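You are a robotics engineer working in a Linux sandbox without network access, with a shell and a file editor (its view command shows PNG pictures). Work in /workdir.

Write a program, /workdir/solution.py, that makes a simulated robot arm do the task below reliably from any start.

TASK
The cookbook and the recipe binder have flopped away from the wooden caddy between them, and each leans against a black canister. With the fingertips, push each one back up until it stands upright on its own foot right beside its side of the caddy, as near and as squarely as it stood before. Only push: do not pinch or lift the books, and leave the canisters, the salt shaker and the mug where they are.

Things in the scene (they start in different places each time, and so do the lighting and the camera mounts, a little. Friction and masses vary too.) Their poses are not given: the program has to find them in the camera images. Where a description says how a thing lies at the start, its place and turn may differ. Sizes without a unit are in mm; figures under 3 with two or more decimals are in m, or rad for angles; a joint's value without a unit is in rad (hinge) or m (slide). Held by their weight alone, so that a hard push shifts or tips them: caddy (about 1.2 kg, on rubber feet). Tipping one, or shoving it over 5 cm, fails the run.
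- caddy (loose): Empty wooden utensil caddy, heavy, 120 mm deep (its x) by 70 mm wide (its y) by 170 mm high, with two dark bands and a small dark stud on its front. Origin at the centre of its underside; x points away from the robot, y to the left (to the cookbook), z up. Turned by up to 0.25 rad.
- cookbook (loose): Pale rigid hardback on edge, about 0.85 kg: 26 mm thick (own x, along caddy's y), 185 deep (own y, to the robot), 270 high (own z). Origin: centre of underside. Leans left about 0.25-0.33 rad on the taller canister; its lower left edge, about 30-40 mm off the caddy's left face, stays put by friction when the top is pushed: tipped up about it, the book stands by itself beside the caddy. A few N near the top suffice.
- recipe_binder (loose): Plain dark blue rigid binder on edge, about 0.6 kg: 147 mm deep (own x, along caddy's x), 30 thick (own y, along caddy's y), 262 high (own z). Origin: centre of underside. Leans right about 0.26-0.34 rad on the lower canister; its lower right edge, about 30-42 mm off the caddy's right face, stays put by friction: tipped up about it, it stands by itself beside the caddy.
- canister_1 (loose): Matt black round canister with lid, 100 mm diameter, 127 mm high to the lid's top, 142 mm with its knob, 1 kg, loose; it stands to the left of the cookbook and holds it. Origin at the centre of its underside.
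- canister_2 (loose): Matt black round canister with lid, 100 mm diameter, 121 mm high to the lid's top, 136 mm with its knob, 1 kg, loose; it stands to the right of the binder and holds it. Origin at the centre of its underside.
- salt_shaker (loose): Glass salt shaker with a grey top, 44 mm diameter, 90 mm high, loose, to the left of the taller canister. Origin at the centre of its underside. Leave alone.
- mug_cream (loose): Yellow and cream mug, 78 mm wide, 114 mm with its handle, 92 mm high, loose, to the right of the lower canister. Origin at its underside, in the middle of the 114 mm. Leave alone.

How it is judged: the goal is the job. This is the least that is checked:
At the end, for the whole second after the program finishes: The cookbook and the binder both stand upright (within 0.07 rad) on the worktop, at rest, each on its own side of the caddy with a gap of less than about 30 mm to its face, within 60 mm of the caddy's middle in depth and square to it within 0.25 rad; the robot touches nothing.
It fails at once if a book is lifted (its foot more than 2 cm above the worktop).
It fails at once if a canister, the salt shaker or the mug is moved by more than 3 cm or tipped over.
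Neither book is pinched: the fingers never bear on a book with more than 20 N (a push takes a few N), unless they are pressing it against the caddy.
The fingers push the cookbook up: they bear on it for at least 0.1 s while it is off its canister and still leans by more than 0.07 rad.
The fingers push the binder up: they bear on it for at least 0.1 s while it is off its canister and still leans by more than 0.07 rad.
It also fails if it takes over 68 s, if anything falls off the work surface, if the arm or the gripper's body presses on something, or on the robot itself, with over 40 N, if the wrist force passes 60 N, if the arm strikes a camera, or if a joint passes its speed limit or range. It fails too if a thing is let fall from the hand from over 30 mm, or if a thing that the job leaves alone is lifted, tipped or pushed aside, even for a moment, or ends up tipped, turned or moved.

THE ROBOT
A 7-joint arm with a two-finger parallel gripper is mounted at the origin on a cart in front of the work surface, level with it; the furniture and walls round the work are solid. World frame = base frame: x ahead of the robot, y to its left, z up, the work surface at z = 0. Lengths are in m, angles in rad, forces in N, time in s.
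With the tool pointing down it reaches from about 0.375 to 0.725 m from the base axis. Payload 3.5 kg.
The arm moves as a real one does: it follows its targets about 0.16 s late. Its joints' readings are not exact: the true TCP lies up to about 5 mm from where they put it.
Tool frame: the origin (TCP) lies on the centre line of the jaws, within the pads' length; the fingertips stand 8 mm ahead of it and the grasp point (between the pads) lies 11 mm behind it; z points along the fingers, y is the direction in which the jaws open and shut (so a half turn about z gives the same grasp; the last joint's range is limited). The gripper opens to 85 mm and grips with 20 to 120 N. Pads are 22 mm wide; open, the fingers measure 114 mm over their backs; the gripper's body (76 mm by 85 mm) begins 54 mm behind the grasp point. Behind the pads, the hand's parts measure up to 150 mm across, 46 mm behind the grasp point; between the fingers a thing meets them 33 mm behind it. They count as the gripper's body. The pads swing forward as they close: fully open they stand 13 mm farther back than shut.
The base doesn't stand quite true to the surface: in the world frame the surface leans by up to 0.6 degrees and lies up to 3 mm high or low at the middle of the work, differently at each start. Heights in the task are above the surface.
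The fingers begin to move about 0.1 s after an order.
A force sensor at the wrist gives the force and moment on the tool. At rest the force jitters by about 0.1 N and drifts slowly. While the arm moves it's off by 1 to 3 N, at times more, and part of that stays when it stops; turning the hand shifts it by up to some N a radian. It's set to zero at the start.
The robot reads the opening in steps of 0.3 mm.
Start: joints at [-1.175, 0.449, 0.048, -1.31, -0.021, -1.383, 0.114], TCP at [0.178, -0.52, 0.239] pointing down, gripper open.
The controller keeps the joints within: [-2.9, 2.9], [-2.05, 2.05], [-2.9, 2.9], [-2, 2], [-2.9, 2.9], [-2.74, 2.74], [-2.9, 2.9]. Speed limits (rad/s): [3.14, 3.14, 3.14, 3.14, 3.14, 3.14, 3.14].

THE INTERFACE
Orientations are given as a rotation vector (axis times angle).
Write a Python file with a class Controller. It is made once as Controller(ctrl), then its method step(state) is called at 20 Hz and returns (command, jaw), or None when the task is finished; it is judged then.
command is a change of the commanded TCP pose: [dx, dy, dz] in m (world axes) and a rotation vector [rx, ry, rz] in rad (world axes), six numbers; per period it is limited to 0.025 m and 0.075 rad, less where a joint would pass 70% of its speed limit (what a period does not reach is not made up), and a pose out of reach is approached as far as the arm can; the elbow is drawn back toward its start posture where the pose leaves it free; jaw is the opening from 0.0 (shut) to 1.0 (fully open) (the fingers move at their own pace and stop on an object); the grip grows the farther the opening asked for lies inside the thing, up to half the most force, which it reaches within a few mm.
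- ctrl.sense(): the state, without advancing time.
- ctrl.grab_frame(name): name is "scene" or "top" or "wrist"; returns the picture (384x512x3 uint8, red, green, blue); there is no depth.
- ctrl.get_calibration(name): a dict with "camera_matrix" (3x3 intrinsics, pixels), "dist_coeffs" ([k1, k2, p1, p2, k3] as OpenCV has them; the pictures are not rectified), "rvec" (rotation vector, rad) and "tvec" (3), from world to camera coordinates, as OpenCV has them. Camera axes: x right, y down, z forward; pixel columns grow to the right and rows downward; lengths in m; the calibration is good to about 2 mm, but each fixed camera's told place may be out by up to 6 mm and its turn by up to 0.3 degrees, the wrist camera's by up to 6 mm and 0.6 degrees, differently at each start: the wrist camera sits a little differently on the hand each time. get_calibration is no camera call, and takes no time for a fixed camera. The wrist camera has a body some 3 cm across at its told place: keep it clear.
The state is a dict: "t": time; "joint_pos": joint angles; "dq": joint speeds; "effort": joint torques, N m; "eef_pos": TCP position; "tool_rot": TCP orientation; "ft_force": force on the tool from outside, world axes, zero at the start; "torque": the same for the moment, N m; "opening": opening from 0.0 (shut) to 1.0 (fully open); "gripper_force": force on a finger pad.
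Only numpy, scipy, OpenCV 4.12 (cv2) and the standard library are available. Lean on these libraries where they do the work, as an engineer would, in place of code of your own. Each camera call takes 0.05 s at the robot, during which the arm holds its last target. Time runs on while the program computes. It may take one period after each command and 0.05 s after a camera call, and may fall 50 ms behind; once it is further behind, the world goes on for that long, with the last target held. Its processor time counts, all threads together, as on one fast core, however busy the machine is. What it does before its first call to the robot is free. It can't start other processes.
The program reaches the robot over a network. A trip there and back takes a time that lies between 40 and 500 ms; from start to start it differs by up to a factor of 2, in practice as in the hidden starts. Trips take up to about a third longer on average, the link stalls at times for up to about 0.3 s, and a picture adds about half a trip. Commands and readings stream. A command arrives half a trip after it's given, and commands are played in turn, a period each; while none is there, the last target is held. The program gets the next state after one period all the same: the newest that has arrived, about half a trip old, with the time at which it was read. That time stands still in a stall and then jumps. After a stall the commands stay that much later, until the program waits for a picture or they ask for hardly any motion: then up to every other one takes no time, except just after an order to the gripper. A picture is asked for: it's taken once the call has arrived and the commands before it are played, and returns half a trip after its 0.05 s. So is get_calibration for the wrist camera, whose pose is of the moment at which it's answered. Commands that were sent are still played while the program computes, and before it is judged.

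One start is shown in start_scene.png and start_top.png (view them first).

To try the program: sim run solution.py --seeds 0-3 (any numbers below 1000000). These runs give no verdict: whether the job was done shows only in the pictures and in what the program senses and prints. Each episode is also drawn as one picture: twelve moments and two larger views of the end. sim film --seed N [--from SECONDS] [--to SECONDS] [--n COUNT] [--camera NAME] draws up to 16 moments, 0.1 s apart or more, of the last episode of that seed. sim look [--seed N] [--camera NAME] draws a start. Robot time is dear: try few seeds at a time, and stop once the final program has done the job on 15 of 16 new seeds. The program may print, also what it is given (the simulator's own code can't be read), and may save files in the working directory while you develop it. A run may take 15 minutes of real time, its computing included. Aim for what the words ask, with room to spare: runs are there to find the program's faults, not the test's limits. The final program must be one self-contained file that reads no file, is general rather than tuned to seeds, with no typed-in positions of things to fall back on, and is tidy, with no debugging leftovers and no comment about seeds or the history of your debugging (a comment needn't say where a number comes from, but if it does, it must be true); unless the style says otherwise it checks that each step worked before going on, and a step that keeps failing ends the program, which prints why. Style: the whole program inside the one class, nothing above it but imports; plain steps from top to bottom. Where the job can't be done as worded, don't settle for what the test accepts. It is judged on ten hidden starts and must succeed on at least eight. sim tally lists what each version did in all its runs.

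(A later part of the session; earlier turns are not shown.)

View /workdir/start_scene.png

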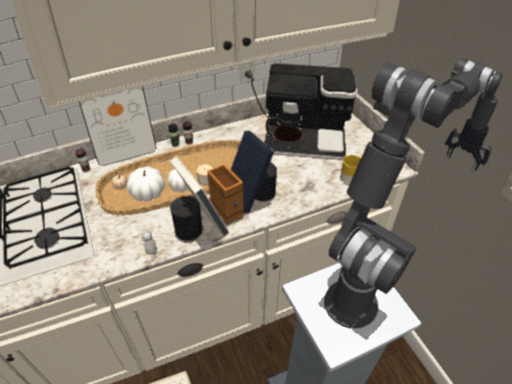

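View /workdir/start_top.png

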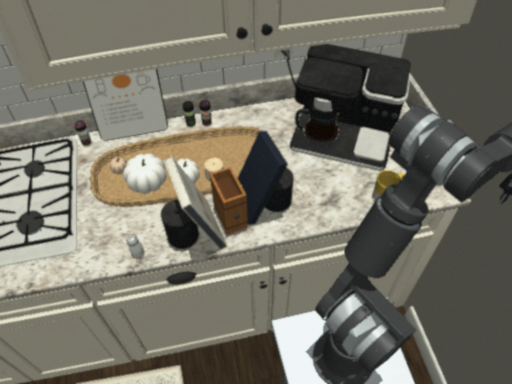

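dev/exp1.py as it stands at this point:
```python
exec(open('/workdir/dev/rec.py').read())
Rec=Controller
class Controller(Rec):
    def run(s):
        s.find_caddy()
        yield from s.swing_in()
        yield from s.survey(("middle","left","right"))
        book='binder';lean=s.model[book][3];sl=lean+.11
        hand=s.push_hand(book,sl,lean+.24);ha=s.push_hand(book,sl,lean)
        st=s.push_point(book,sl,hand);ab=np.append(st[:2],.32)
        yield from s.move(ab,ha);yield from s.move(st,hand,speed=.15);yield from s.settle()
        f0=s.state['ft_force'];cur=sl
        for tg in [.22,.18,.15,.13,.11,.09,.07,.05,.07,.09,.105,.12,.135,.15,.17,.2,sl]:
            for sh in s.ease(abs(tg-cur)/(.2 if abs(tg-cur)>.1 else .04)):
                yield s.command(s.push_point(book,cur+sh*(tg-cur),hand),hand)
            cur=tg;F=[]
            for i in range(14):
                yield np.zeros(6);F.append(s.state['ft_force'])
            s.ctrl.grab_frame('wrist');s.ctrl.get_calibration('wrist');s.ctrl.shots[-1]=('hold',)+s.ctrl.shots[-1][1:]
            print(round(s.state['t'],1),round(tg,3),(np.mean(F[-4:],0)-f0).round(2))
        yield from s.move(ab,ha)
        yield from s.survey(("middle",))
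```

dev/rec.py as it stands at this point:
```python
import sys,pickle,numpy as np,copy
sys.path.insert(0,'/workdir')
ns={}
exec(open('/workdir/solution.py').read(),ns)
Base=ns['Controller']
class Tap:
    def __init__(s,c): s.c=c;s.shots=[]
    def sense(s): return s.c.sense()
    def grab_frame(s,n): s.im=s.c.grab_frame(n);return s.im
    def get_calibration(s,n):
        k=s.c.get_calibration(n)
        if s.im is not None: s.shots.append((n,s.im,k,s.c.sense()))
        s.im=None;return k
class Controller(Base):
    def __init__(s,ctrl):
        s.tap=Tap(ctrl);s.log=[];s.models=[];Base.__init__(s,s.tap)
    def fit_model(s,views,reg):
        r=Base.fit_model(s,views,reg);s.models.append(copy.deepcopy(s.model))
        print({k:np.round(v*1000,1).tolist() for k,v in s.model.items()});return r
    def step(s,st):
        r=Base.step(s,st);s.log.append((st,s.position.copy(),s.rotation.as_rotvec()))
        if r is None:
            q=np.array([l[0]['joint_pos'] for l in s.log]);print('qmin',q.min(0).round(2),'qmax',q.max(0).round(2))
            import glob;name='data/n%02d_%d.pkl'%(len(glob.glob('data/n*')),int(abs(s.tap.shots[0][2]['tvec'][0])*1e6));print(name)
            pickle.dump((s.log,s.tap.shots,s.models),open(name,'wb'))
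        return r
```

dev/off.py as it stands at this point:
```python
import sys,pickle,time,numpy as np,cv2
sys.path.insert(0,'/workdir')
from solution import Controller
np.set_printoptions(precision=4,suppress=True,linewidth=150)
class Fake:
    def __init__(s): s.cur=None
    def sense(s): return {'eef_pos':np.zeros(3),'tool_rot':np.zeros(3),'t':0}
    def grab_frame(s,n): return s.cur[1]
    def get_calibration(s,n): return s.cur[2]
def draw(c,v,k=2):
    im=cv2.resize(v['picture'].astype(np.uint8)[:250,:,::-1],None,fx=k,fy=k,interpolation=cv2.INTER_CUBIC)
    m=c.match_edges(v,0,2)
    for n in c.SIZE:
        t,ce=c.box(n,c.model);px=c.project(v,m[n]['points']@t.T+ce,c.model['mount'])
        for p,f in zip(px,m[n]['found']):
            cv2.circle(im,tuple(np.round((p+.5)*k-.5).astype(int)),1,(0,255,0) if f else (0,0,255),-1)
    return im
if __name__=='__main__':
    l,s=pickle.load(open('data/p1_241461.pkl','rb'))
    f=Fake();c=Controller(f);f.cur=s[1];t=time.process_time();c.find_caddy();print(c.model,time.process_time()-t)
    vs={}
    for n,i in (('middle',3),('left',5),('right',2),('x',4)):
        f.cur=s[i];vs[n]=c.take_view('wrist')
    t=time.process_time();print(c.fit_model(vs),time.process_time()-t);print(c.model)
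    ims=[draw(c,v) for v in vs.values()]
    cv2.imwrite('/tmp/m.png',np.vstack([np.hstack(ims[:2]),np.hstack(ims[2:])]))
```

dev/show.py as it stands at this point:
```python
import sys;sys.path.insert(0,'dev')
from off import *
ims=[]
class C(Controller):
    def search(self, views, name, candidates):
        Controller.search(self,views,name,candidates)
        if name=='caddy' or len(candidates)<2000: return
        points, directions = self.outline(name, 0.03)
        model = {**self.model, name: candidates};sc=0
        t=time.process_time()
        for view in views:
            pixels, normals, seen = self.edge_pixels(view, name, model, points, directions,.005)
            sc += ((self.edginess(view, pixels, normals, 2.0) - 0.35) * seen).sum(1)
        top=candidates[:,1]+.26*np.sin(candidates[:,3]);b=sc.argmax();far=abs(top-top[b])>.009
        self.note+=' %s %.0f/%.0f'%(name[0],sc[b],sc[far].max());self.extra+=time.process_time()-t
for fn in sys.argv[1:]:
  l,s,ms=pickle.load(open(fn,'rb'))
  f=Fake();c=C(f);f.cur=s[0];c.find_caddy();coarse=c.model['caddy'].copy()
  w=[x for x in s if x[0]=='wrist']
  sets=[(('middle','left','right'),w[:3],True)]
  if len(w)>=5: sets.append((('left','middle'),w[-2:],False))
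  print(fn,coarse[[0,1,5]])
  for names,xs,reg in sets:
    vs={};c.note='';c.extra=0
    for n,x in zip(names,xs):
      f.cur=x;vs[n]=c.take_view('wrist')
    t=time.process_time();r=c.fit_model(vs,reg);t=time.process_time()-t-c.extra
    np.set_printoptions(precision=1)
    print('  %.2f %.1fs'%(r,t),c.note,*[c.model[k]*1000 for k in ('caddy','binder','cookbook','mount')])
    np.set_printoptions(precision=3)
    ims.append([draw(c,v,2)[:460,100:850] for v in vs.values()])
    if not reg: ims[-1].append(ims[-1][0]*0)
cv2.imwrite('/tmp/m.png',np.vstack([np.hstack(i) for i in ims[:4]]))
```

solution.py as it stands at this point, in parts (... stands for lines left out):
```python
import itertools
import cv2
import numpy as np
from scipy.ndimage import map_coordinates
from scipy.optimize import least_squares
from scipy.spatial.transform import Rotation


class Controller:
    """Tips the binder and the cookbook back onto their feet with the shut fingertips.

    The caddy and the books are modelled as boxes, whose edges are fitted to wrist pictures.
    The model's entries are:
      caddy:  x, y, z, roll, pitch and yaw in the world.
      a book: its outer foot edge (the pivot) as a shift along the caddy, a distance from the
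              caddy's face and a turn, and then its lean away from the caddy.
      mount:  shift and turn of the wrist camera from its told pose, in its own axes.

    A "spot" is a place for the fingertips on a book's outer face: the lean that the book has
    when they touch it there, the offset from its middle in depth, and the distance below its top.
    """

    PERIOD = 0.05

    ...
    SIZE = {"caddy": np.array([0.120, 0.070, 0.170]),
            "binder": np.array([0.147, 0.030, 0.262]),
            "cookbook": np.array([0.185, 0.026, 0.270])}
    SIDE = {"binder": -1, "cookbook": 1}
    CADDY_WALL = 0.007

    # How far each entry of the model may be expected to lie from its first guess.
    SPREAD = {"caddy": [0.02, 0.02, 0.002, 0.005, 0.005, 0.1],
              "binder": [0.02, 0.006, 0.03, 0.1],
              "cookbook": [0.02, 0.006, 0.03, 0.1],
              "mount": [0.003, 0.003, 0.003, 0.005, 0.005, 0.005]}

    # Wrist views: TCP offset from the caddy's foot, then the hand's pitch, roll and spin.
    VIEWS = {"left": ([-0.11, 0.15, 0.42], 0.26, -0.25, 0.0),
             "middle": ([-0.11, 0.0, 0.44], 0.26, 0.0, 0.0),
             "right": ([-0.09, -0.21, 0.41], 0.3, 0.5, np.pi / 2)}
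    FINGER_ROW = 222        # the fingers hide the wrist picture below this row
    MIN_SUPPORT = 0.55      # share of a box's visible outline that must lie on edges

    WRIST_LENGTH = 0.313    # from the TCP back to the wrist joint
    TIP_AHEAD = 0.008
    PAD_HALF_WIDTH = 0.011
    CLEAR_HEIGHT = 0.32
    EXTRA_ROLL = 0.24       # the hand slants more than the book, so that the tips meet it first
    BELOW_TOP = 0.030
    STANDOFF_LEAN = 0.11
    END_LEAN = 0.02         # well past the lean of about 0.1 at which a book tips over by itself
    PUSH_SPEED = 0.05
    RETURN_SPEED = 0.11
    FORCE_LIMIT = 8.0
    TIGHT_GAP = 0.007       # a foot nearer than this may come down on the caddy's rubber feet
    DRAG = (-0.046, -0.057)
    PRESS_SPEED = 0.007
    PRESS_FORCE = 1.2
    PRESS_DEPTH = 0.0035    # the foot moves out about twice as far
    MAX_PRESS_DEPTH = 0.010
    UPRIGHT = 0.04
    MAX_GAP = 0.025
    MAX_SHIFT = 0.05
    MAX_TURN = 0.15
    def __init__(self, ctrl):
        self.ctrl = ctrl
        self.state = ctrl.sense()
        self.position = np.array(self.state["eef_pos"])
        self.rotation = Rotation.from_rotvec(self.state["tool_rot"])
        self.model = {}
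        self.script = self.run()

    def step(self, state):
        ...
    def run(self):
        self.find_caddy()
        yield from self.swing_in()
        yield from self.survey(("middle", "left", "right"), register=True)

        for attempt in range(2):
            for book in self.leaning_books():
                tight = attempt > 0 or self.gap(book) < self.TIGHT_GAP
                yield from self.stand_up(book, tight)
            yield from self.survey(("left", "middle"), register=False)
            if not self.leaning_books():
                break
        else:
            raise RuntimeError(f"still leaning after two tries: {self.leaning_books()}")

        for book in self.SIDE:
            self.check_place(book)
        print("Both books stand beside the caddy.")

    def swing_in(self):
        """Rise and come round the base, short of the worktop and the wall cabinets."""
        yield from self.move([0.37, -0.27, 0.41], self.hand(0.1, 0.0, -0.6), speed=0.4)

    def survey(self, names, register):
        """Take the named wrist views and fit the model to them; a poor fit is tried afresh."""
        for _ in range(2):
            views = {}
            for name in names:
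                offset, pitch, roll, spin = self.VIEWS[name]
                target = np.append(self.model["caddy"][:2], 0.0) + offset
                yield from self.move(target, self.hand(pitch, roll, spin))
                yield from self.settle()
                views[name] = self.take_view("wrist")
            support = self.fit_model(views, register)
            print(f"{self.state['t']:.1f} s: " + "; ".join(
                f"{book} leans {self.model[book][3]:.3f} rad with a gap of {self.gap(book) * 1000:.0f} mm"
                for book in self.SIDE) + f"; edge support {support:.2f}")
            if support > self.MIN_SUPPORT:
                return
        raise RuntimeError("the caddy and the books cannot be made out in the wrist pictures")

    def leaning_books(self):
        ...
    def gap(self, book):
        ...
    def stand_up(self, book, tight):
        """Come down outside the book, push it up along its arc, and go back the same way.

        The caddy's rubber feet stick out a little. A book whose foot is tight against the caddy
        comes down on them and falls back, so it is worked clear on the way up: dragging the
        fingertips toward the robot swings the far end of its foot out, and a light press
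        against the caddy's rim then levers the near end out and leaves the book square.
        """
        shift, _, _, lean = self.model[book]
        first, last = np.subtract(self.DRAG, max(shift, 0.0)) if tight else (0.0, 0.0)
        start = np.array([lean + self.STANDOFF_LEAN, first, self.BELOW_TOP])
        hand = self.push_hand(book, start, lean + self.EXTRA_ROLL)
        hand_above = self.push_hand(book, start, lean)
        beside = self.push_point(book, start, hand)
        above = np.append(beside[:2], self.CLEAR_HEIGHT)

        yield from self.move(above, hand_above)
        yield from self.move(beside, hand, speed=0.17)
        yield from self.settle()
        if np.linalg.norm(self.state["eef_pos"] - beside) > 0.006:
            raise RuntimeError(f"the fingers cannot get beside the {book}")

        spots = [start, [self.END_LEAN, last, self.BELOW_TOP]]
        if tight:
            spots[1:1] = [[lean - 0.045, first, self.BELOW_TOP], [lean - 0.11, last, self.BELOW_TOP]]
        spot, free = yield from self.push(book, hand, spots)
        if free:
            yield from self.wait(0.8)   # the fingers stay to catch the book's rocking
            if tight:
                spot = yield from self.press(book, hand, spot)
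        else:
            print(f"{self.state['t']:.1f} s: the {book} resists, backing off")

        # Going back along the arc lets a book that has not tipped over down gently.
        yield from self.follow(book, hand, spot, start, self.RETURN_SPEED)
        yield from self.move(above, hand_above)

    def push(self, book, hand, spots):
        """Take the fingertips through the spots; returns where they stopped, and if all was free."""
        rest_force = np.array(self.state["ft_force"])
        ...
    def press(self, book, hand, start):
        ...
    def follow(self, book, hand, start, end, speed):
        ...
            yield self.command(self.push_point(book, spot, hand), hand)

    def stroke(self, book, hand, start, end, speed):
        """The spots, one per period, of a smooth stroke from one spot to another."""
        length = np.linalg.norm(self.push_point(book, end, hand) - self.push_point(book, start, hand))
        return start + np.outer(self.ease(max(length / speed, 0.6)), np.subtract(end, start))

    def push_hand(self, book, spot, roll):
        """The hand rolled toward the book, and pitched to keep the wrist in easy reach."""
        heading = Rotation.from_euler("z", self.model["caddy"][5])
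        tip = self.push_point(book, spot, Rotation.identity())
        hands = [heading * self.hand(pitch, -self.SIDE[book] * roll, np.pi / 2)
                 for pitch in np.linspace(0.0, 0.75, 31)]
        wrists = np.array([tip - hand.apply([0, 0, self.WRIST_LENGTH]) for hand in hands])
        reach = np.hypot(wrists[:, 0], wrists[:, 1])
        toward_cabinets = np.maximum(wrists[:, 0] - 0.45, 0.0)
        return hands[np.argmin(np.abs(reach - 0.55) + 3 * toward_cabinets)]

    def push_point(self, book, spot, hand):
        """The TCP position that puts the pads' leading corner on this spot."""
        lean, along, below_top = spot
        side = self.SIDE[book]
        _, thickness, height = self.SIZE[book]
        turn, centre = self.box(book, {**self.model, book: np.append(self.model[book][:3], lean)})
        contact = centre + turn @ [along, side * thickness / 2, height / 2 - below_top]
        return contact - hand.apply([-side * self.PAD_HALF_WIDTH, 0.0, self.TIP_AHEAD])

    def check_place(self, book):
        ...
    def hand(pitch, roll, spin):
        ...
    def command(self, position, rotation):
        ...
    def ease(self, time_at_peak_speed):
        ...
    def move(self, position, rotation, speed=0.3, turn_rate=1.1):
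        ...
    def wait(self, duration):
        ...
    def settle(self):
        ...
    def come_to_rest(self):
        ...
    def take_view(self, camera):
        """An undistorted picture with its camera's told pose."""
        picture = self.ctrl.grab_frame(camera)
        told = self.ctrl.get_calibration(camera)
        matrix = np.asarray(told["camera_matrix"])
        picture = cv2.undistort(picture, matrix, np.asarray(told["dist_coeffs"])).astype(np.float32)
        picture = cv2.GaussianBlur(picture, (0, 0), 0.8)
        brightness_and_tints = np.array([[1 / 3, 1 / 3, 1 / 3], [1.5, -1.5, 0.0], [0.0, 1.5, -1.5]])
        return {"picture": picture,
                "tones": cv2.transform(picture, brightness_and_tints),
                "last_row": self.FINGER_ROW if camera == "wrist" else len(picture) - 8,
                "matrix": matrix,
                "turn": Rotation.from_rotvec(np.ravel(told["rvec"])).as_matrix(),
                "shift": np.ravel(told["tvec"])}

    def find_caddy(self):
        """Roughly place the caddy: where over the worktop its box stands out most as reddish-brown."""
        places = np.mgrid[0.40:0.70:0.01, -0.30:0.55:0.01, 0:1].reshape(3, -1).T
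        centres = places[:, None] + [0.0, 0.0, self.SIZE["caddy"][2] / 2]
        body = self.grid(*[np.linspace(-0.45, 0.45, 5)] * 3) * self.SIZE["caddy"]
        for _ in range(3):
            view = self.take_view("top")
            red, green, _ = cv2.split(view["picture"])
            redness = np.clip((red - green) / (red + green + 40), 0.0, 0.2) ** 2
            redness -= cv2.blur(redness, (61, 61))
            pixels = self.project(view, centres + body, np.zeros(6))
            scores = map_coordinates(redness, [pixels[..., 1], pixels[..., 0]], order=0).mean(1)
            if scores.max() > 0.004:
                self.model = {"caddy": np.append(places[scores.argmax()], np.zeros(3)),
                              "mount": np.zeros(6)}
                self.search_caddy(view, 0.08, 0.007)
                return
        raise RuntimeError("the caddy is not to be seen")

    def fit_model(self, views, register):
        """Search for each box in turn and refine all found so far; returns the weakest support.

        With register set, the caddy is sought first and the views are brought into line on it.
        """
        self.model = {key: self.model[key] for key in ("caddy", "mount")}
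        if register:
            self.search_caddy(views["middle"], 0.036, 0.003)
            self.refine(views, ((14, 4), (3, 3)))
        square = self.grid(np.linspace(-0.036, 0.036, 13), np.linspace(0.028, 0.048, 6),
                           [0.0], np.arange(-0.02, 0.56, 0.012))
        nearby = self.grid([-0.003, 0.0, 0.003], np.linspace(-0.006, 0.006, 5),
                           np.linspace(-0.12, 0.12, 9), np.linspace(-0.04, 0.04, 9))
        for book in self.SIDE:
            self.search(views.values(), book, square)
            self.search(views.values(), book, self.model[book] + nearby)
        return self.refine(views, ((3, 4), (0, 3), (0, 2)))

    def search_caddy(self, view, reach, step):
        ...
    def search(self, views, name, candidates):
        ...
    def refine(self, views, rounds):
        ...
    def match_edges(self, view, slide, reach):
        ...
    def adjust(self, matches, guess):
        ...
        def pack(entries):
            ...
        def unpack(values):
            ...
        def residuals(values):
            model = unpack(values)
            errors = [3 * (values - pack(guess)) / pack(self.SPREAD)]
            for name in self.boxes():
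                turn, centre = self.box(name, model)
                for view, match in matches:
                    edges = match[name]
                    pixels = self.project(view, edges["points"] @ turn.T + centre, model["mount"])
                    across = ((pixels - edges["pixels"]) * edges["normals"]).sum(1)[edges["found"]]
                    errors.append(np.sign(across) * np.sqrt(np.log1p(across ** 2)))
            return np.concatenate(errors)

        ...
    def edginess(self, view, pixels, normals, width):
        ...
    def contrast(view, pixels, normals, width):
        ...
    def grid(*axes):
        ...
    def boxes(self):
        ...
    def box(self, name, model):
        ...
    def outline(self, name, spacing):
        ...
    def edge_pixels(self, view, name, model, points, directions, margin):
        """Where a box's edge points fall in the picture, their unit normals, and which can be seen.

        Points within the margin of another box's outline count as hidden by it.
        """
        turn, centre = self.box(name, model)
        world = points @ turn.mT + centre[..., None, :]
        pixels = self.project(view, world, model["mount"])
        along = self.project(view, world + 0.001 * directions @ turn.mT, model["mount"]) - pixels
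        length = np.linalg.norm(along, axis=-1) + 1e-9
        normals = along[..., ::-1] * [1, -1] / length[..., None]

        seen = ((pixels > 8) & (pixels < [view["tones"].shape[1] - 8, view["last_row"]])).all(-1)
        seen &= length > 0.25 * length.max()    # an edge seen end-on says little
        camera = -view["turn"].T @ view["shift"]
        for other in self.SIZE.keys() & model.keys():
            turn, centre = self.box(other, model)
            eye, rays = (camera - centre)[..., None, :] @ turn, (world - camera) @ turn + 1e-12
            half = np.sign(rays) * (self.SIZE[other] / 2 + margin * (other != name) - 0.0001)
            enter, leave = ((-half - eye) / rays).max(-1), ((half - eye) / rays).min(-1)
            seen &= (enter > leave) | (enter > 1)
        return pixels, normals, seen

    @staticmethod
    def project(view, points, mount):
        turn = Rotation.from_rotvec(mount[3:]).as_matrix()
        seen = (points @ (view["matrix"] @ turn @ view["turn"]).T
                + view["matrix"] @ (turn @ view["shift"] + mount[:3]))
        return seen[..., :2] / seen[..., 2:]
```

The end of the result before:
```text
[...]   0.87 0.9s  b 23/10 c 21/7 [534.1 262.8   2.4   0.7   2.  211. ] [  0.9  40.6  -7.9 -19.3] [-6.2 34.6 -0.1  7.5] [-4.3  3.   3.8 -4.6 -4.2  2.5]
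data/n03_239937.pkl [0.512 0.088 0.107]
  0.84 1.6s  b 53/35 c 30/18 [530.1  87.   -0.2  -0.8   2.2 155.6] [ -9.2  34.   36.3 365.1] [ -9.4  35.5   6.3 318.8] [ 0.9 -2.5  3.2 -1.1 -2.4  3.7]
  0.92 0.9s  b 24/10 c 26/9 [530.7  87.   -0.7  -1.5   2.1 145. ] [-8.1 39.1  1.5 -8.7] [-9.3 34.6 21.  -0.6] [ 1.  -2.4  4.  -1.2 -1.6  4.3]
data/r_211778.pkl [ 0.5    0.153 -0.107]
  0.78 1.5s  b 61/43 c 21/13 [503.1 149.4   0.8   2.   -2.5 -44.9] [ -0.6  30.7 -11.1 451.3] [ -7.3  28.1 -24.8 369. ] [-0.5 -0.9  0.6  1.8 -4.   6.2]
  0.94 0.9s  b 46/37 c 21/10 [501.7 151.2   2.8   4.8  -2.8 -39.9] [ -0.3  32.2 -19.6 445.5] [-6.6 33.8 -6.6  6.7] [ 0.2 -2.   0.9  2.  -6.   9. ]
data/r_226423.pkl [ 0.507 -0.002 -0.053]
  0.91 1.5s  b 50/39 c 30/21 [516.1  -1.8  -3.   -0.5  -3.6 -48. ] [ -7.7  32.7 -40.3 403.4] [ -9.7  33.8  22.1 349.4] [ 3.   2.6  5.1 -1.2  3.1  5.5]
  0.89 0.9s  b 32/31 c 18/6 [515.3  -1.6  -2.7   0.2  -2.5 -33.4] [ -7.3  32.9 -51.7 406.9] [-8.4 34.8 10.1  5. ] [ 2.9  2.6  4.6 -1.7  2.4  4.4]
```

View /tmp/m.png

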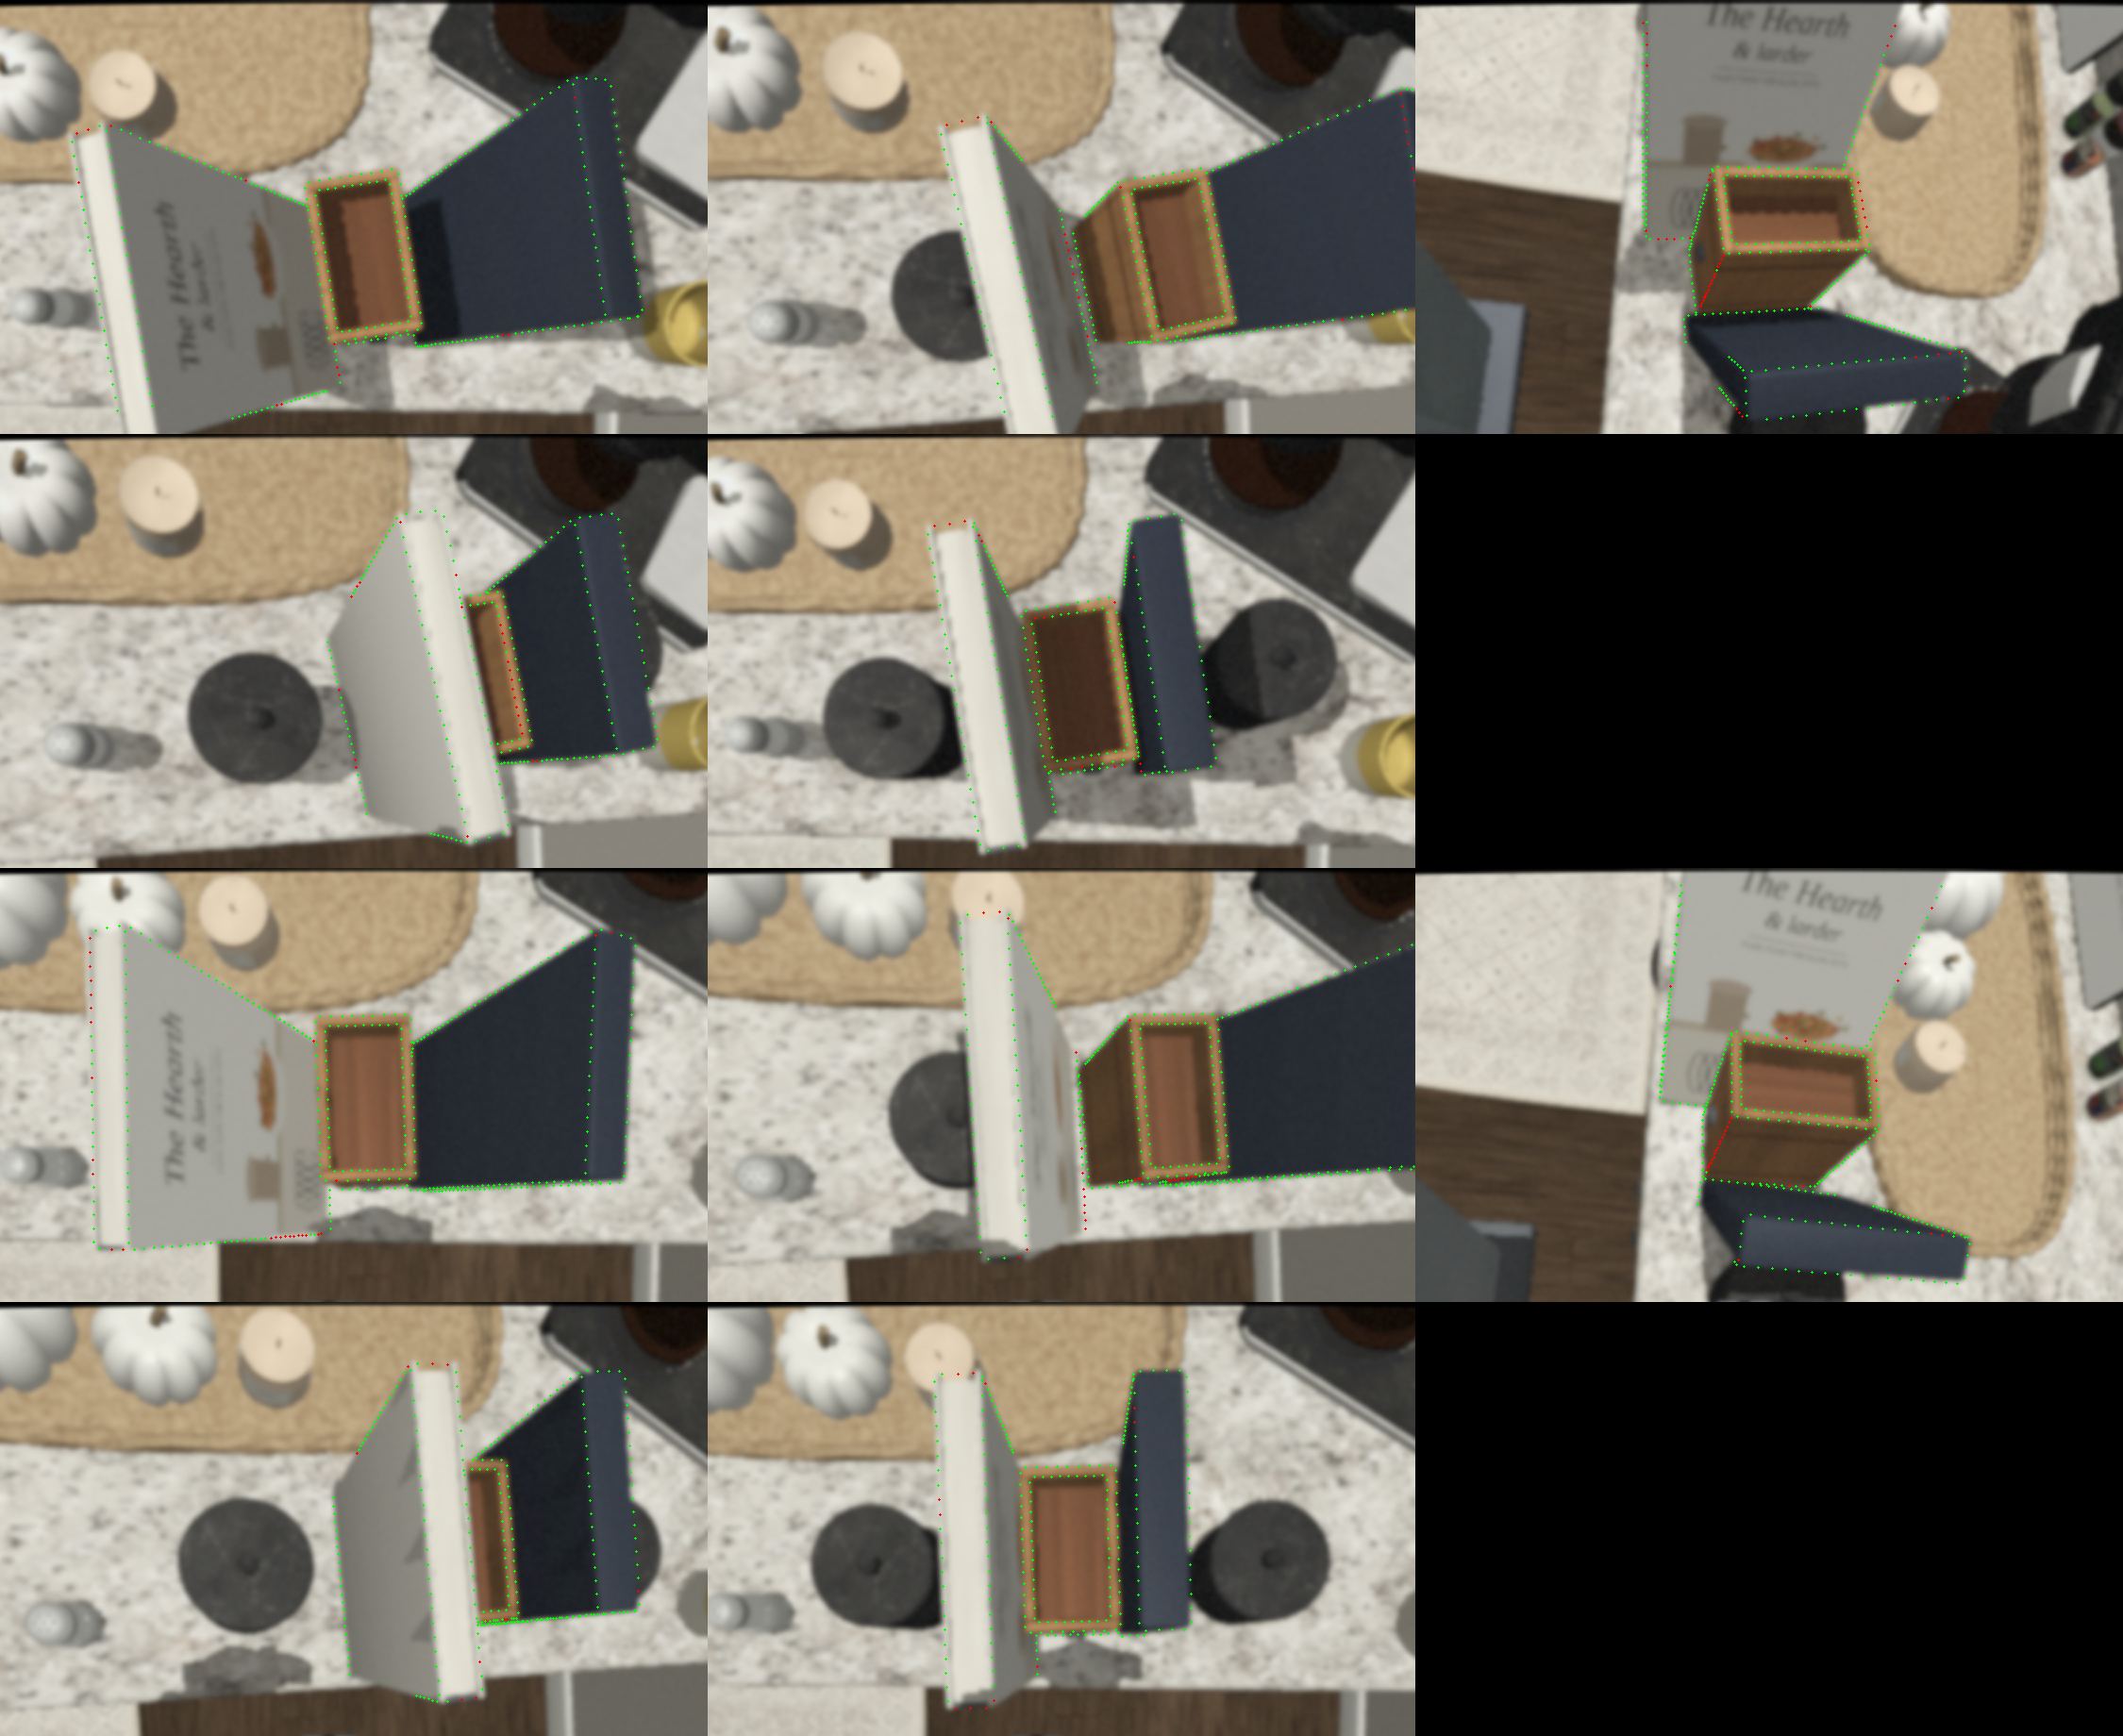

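```bash
cd /workdir; python3 - <<'E'
s=open('solution.py').read()
def rep(a,b,n=1):
    global s
    assert s.count(a)==n,(a,s.count(a))
    s=s.replace(a,b)
rep('''      mount:  shift and turn of the wrist camera from its told pose, in its own axes.
''','''      a camera: its shift and turn from its told pose, in its own axes.
''')
rep('whose edges are fitted to wrist pictures','whose edges are fitted to the pictures')
rep('''              "mount": [0.003, 0.003, 0.003, 0.005, 0.005, 0.005]}''','''              "wrist": [0.003, 0.003, 0.003, 0.005, 0.005, 0.005],
              "top": [0.004, 0.004, 0.004, 0.004, 0.004, 0.004]}''')
rep('''        self.model = {}
''','''        self.model = {"wrist": np.zeros(6), "top": np.zeros(6)}
''')
rep('''        self.find_caddy()
        yield from self.swing_in()
        yield from self.survey(("middle", "left", "right"), register=True)
''','''        overview = self.find_caddy()
        yield from self.swing_in()
        yield from self.survey(("left", "middle", "across"), overview)
''')
rep('''self.survey(("left", "middle"), register=False)''','''self.survey(("left", "right"))''')
rep('''    def survey(self, names, register):
        """Take the named wrist views and fit the model to them; a poor fit is tried afresh."""
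        for _ in range(2):
            views = {}
''','''    def survey(self, names, overview=None):
        """Take the named wrist views and fit the model to them; a poor fit is tried afresh."""
        for _ in range(2):
            views = {"overview": overview} if overview else {}
''')
rep('''            support = self.fit_model(views, register)
''','''            if overview:
                self.register(views)
            support = self.fit_books(views)
''')
rep('''             "right": ([-0.09, -0.21, 0.41], 0.3, 0.5, np.pi / 2)}''','''             "right": ([-0.11, -0.15, 0.42], 0.26, 0.25, 0.0),
             "across": ([-0.09, -0.21, 0.41], 0.3, 0.5, np.pi / 2)}''')
rep('''        return {"picture": picture,
''','''        return {"camera": camera,
                "picture": picture,
''')
rep('self.project(view, centres + body, np.zeros(6))','self.project(view, centres + body, self.model)')
rep('''                self.model = {"caddy": np.append(places[scores.argmax()], np.zeros(3)),
                              "mount": np.zeros(6)}
                self.search_caddy(view, 0.08, 0.007)
                return
''','''                self.model["caddy"] = np.append(places[scores.argmax()], np.zeros(3))
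                self.search_caddy(view, 0.08, 0.007)
                return view
''')
a=s.index('    def fit_model');b=s.index('        square = self.grid')
s=s[:a]+'''    def register(self, views):
        """Find the caddy closely, and bring the cameras into line with each other on it."""
        self.forget_books()
        self.search_caddy(views["middle"], 0.036, 0.003)
        self.refine(views, ((14, 4), (3, 3)))

    def forget_books(self):
        self.model = {key: entry for key, entry in self.model.items() if key not in self.SIDE}

    def fit_books(self, views):
        """Search for each book, then refine the whole model; returns the weakest box's support."""
        self.forget_books()
'''+s[b:]
rep('model["mount"])','model)',3)
rep('''    def project(view, points, mount):
        turn = Rotation.from_rotvec(mount[3:]).as_matrix()
''','''    def project(view, points, model):
        error = model[view["camera"]]
        turn = Rotation.from_rotvec(error[3:]).as_matrix()
''')
rep('+ mount[:3]))','+ error[:3]))')
rep('''        length = np.linalg.norm(along, axis=-1) + 1e-9
        normals = along[..., ::-1] * [1, -1] / length[..., None]

        seen = ((pixels > 8) & (pixels < [view["tones"].shape[1] - 8, view["last_row"]])).all(-1)
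        seen &= length > 0.25 * length.max()    # an edge seen end-on says little
        camera = -view["turn"].T @ view["shift"]
''','''        length = np.linalg.norm(along, axis=-1) + 1e-9
        normals = along[..., ::-1] * [1, -1] / length[..., None]

        camera = -view["turn"].T @ view["shift"]
        full_length = 0.001 * view["matrix"][0, 0] / np.linalg.norm(world - camera, axis=-1)
        seen = length > 0.2 * full_length       # an edge seen end-on says little
        seen &= ((pixels > 8) & (pixels < [view["tones"].shape[1] - 8, view["last_row"]])).all(-1)
''')
rep('''        yield from self.move(above, hand_above)
        yield from self.move(beside, hand, speed=0.17)
        yield from self.settle()
        if np.linalg.norm(self.state["eef_pos"] - beside) > 0.006:
            raise RuntimeError(f"the fingers cannot get beside the {book}")
''','''        for target, rotation, speed in ((above, hand_above, 0.3), (beside, hand, 0.17)):
            yield from self.move(target, rotation, speed)
            yield from self.settle()
            if np.linalg.norm(self.state["eef_pos"] - target) > 0.007:
                raise RuntimeError(f"the fingers cannot get beside the {book}")
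''')
a=s.index('    def push_hand');b=s.index('    def push_point')
s=s[:a]+'''    def push_hand(self, book, spot, slant):
        """The hand slanted toward the book, and pitched to keep the wrist in easy reach."""
        yaw, roll = self.model["caddy"][5], -self.SIDE[book] * slant
        pitches = np.linspace(0.0, 0.75, 31)
        twists = np.maximum(yaw + pitches * np.sin(roll), 0.0)      # undone to spare the last joint
        hands = [Rotation.from_euler("z", yaw) * self.hand(pitch, roll, np.pi / 2 - twist)
                 for pitch, twist in zip(pitches, twists)]
        tip = self.push_point(book, spot, Rotation.identity())
        wrists = np.array([tip - hand.apply([0, 0, self.WRIST_LENGTH]) for hand in hands])
        overreach = np.abs(np.hypot(wrists[:, 0], wrists[:, 1]) - 0.55)
        toward_cabinets = np.maximum(wrists[:, 0] - 0.45, 0.0)
        return hands[np.argmin(overreach + 3 * toward_cabinets)]

'''+s[b:]
open('solution.py','w').write(s)
s=open('dev/rec.py').read()
s=s.replace('def fit_model(s,views,reg)','def fit_books(s,views)').replace('Base.fit_model(s,views,reg)','Base.fit_books(s,views)')
open('dev/rec.py','w').write(s)
s=open('dev/off.py').read().replace("c.model['mount']","c.model")
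open('dev/off.py','w').write(s)
s=open('dev/show.py').read()
s=s.replace("c.find_caddy();","ov=c.find_caddy();").replace("vs={};","vs={'overview':ov} if reg else {};").replace("r=c.fit_model(vs,reg)","reg and c.register(vs);r=c.fit_books(vs)").replace("'mount'","'wrist'")
s=s.replace("sets=[(('middle','left','right'),","sets=[(('middle','left','right') if abs(w[0][3]['eef_pos'][1]-coarse[1])<.07 else ('left','middle','right'),")
s=s.replace("[draw(c,v,2)[:460,100:850] for v in vs.values()]","[draw(c,v,2)[:460,150:750] if v['camera']=='wrist' else draw(c,v,4)[500:960,700:1300] for v in vs.values()]").replace("ims[-1].append(ims[-1][0]*0)","ims[-1]+=[ims[-1][0]*0]*2")
open('dev/show.py','w').write(s)
E
OMP_NUM_THREADS=1 python3 dev/show.py data/r_211778.pkl data/n04* data/n05*  data/n0[23]*  data/r_226423.pkl
```

View /tmp/m.png

```text
data/r_211778.pkl [ 0.5     0.1528 -0.1067]
  0.81 2.1s  b 89/65 c 52/29 [503.2 149.5   0.2   1.4  -3.5 -44.9] [ -0.3  30.5 -12.3 450.7] [ -7.7  28.2 -20.4 366.1] [-0.6 -0.2 -0.4  2.3 -3.2  6.2]
  0.92 1.0s  b 47/36 c 27/15 [502.1 151.1   2.1   4.8  -4.1 -39.3] [ -0.5  33.6 -18.2 438. ] [-6.3 33.7 -6.2  6.4] [ 0.1 -1.5  0.4  2.6 -6.   9.3]
data/n04_231409.pkl [0.502 0.098 0.053]
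  0.85 2.1s  b 71/60 c 52/33 [510.8  94.6  -2.4   1.4  -7.4  30.4] [  9.3  33.5 -70.7 367.3] [-10.8  33.9 -31.4 337.7] [ 0.7  1.4  0.3  0.6 -6.2  3.5]
  0.91 1.0s  b 29/21 c 29/12 [508.9  94.4  -0.9   3.4  -9.   34.8] [ 10.9  40.3   1.9 -16.3] [-11.   34.    0.9   0.9] [ 0.9  0.6  0.1  2.6 -7.9  3.9]
data/n05_240003.pkl [ 0.537 -0.012  0.16 ]
  0.85 2.1s  b 67/52 c 66/46 [528.8 -10.   -1.4   4.3  -3.7 158.1] [ -0.5  30.   -7.6 400.4] [-10.   35.1   3.3 333.4] [ 1.7  2.5  4.5 -0.6  0.2  7.8]
  0.87 0.9s  b 26/17 c 24/9 [528.4 -10.9  -1.8   5.3  -4.9 153.8] [  0.4  44.9   5.7 -31.6] [-9.5 36.5 15.5 -1.9] [ 2.   3.   3.6  0.3 -0.5  7.6]
data/n02_238308.pkl [0.527 0.273 0.213]
  0.78 2.1s  b 65/46 c 45/27 [532.  265.1   2.5  -0.4   2.9 211.6] [  4.   30.4 -43.1 394.1] [ -5.6  35.9 -10.  334.9] [-3.6  2.8  2.4 -4.9 -3.5  0.2]
  0.90 0.9s  b 22/17 c 25/9 [534.  263.3   2.2   0.9   2.5 214.8] [  0.2  38.2 -22.1 -10.4] [-5.9 34.4 -4.9  8.6] [-3.5  2.7  3.6 -5.4 -5.2  1.9]
data/n03_239937.pkl [0.512 0.088 0.107]
  0.86 2.0s  b 76/50 c 64/40 [529.9  87.3  -0.8  -1.5   3.2 153.5] [ -8.5  33.1  30.4 368.6] [ -9.8  35.2   8.3 318.4] [ 1.2 -2.4  2.2 -1.6 -1.8  3.1]
  0.92 0.9s  b 25/17 c 32/13 [531.   87.7  -1.5  -1.8   2.9 146.7] [ -8.   42.5   6.2 -22.3] [-10.5  34.7  19.5  -1.4] [ 1.6 -2.   2.3 -1.7 -1.   4.1]
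data/r_226423.pkl [ 0.507 -0.002 -0.053]
  0.87 2.1s  b 65/58 c 61/36 [516.1  -1.8  -3.5  -1.9  -3.5 -46.3] [ -7.4  31.9 -42.1 406. ] [ -9.8  35.7  21.3 340.5] [ 3.1  2.9  4.4 -1.2  3.2  6.4]
  0.87 1.0s  b 33/31 c 20/9 [515.2  -1.7  -3.2  -0.9  -3.1 -32.3] [ -7.4  32.9 -51.2 406.9] [-8.2 34.9 10.5  4. ] [ 3.   2.8  3.9 -1.   2.3  5.2]
```

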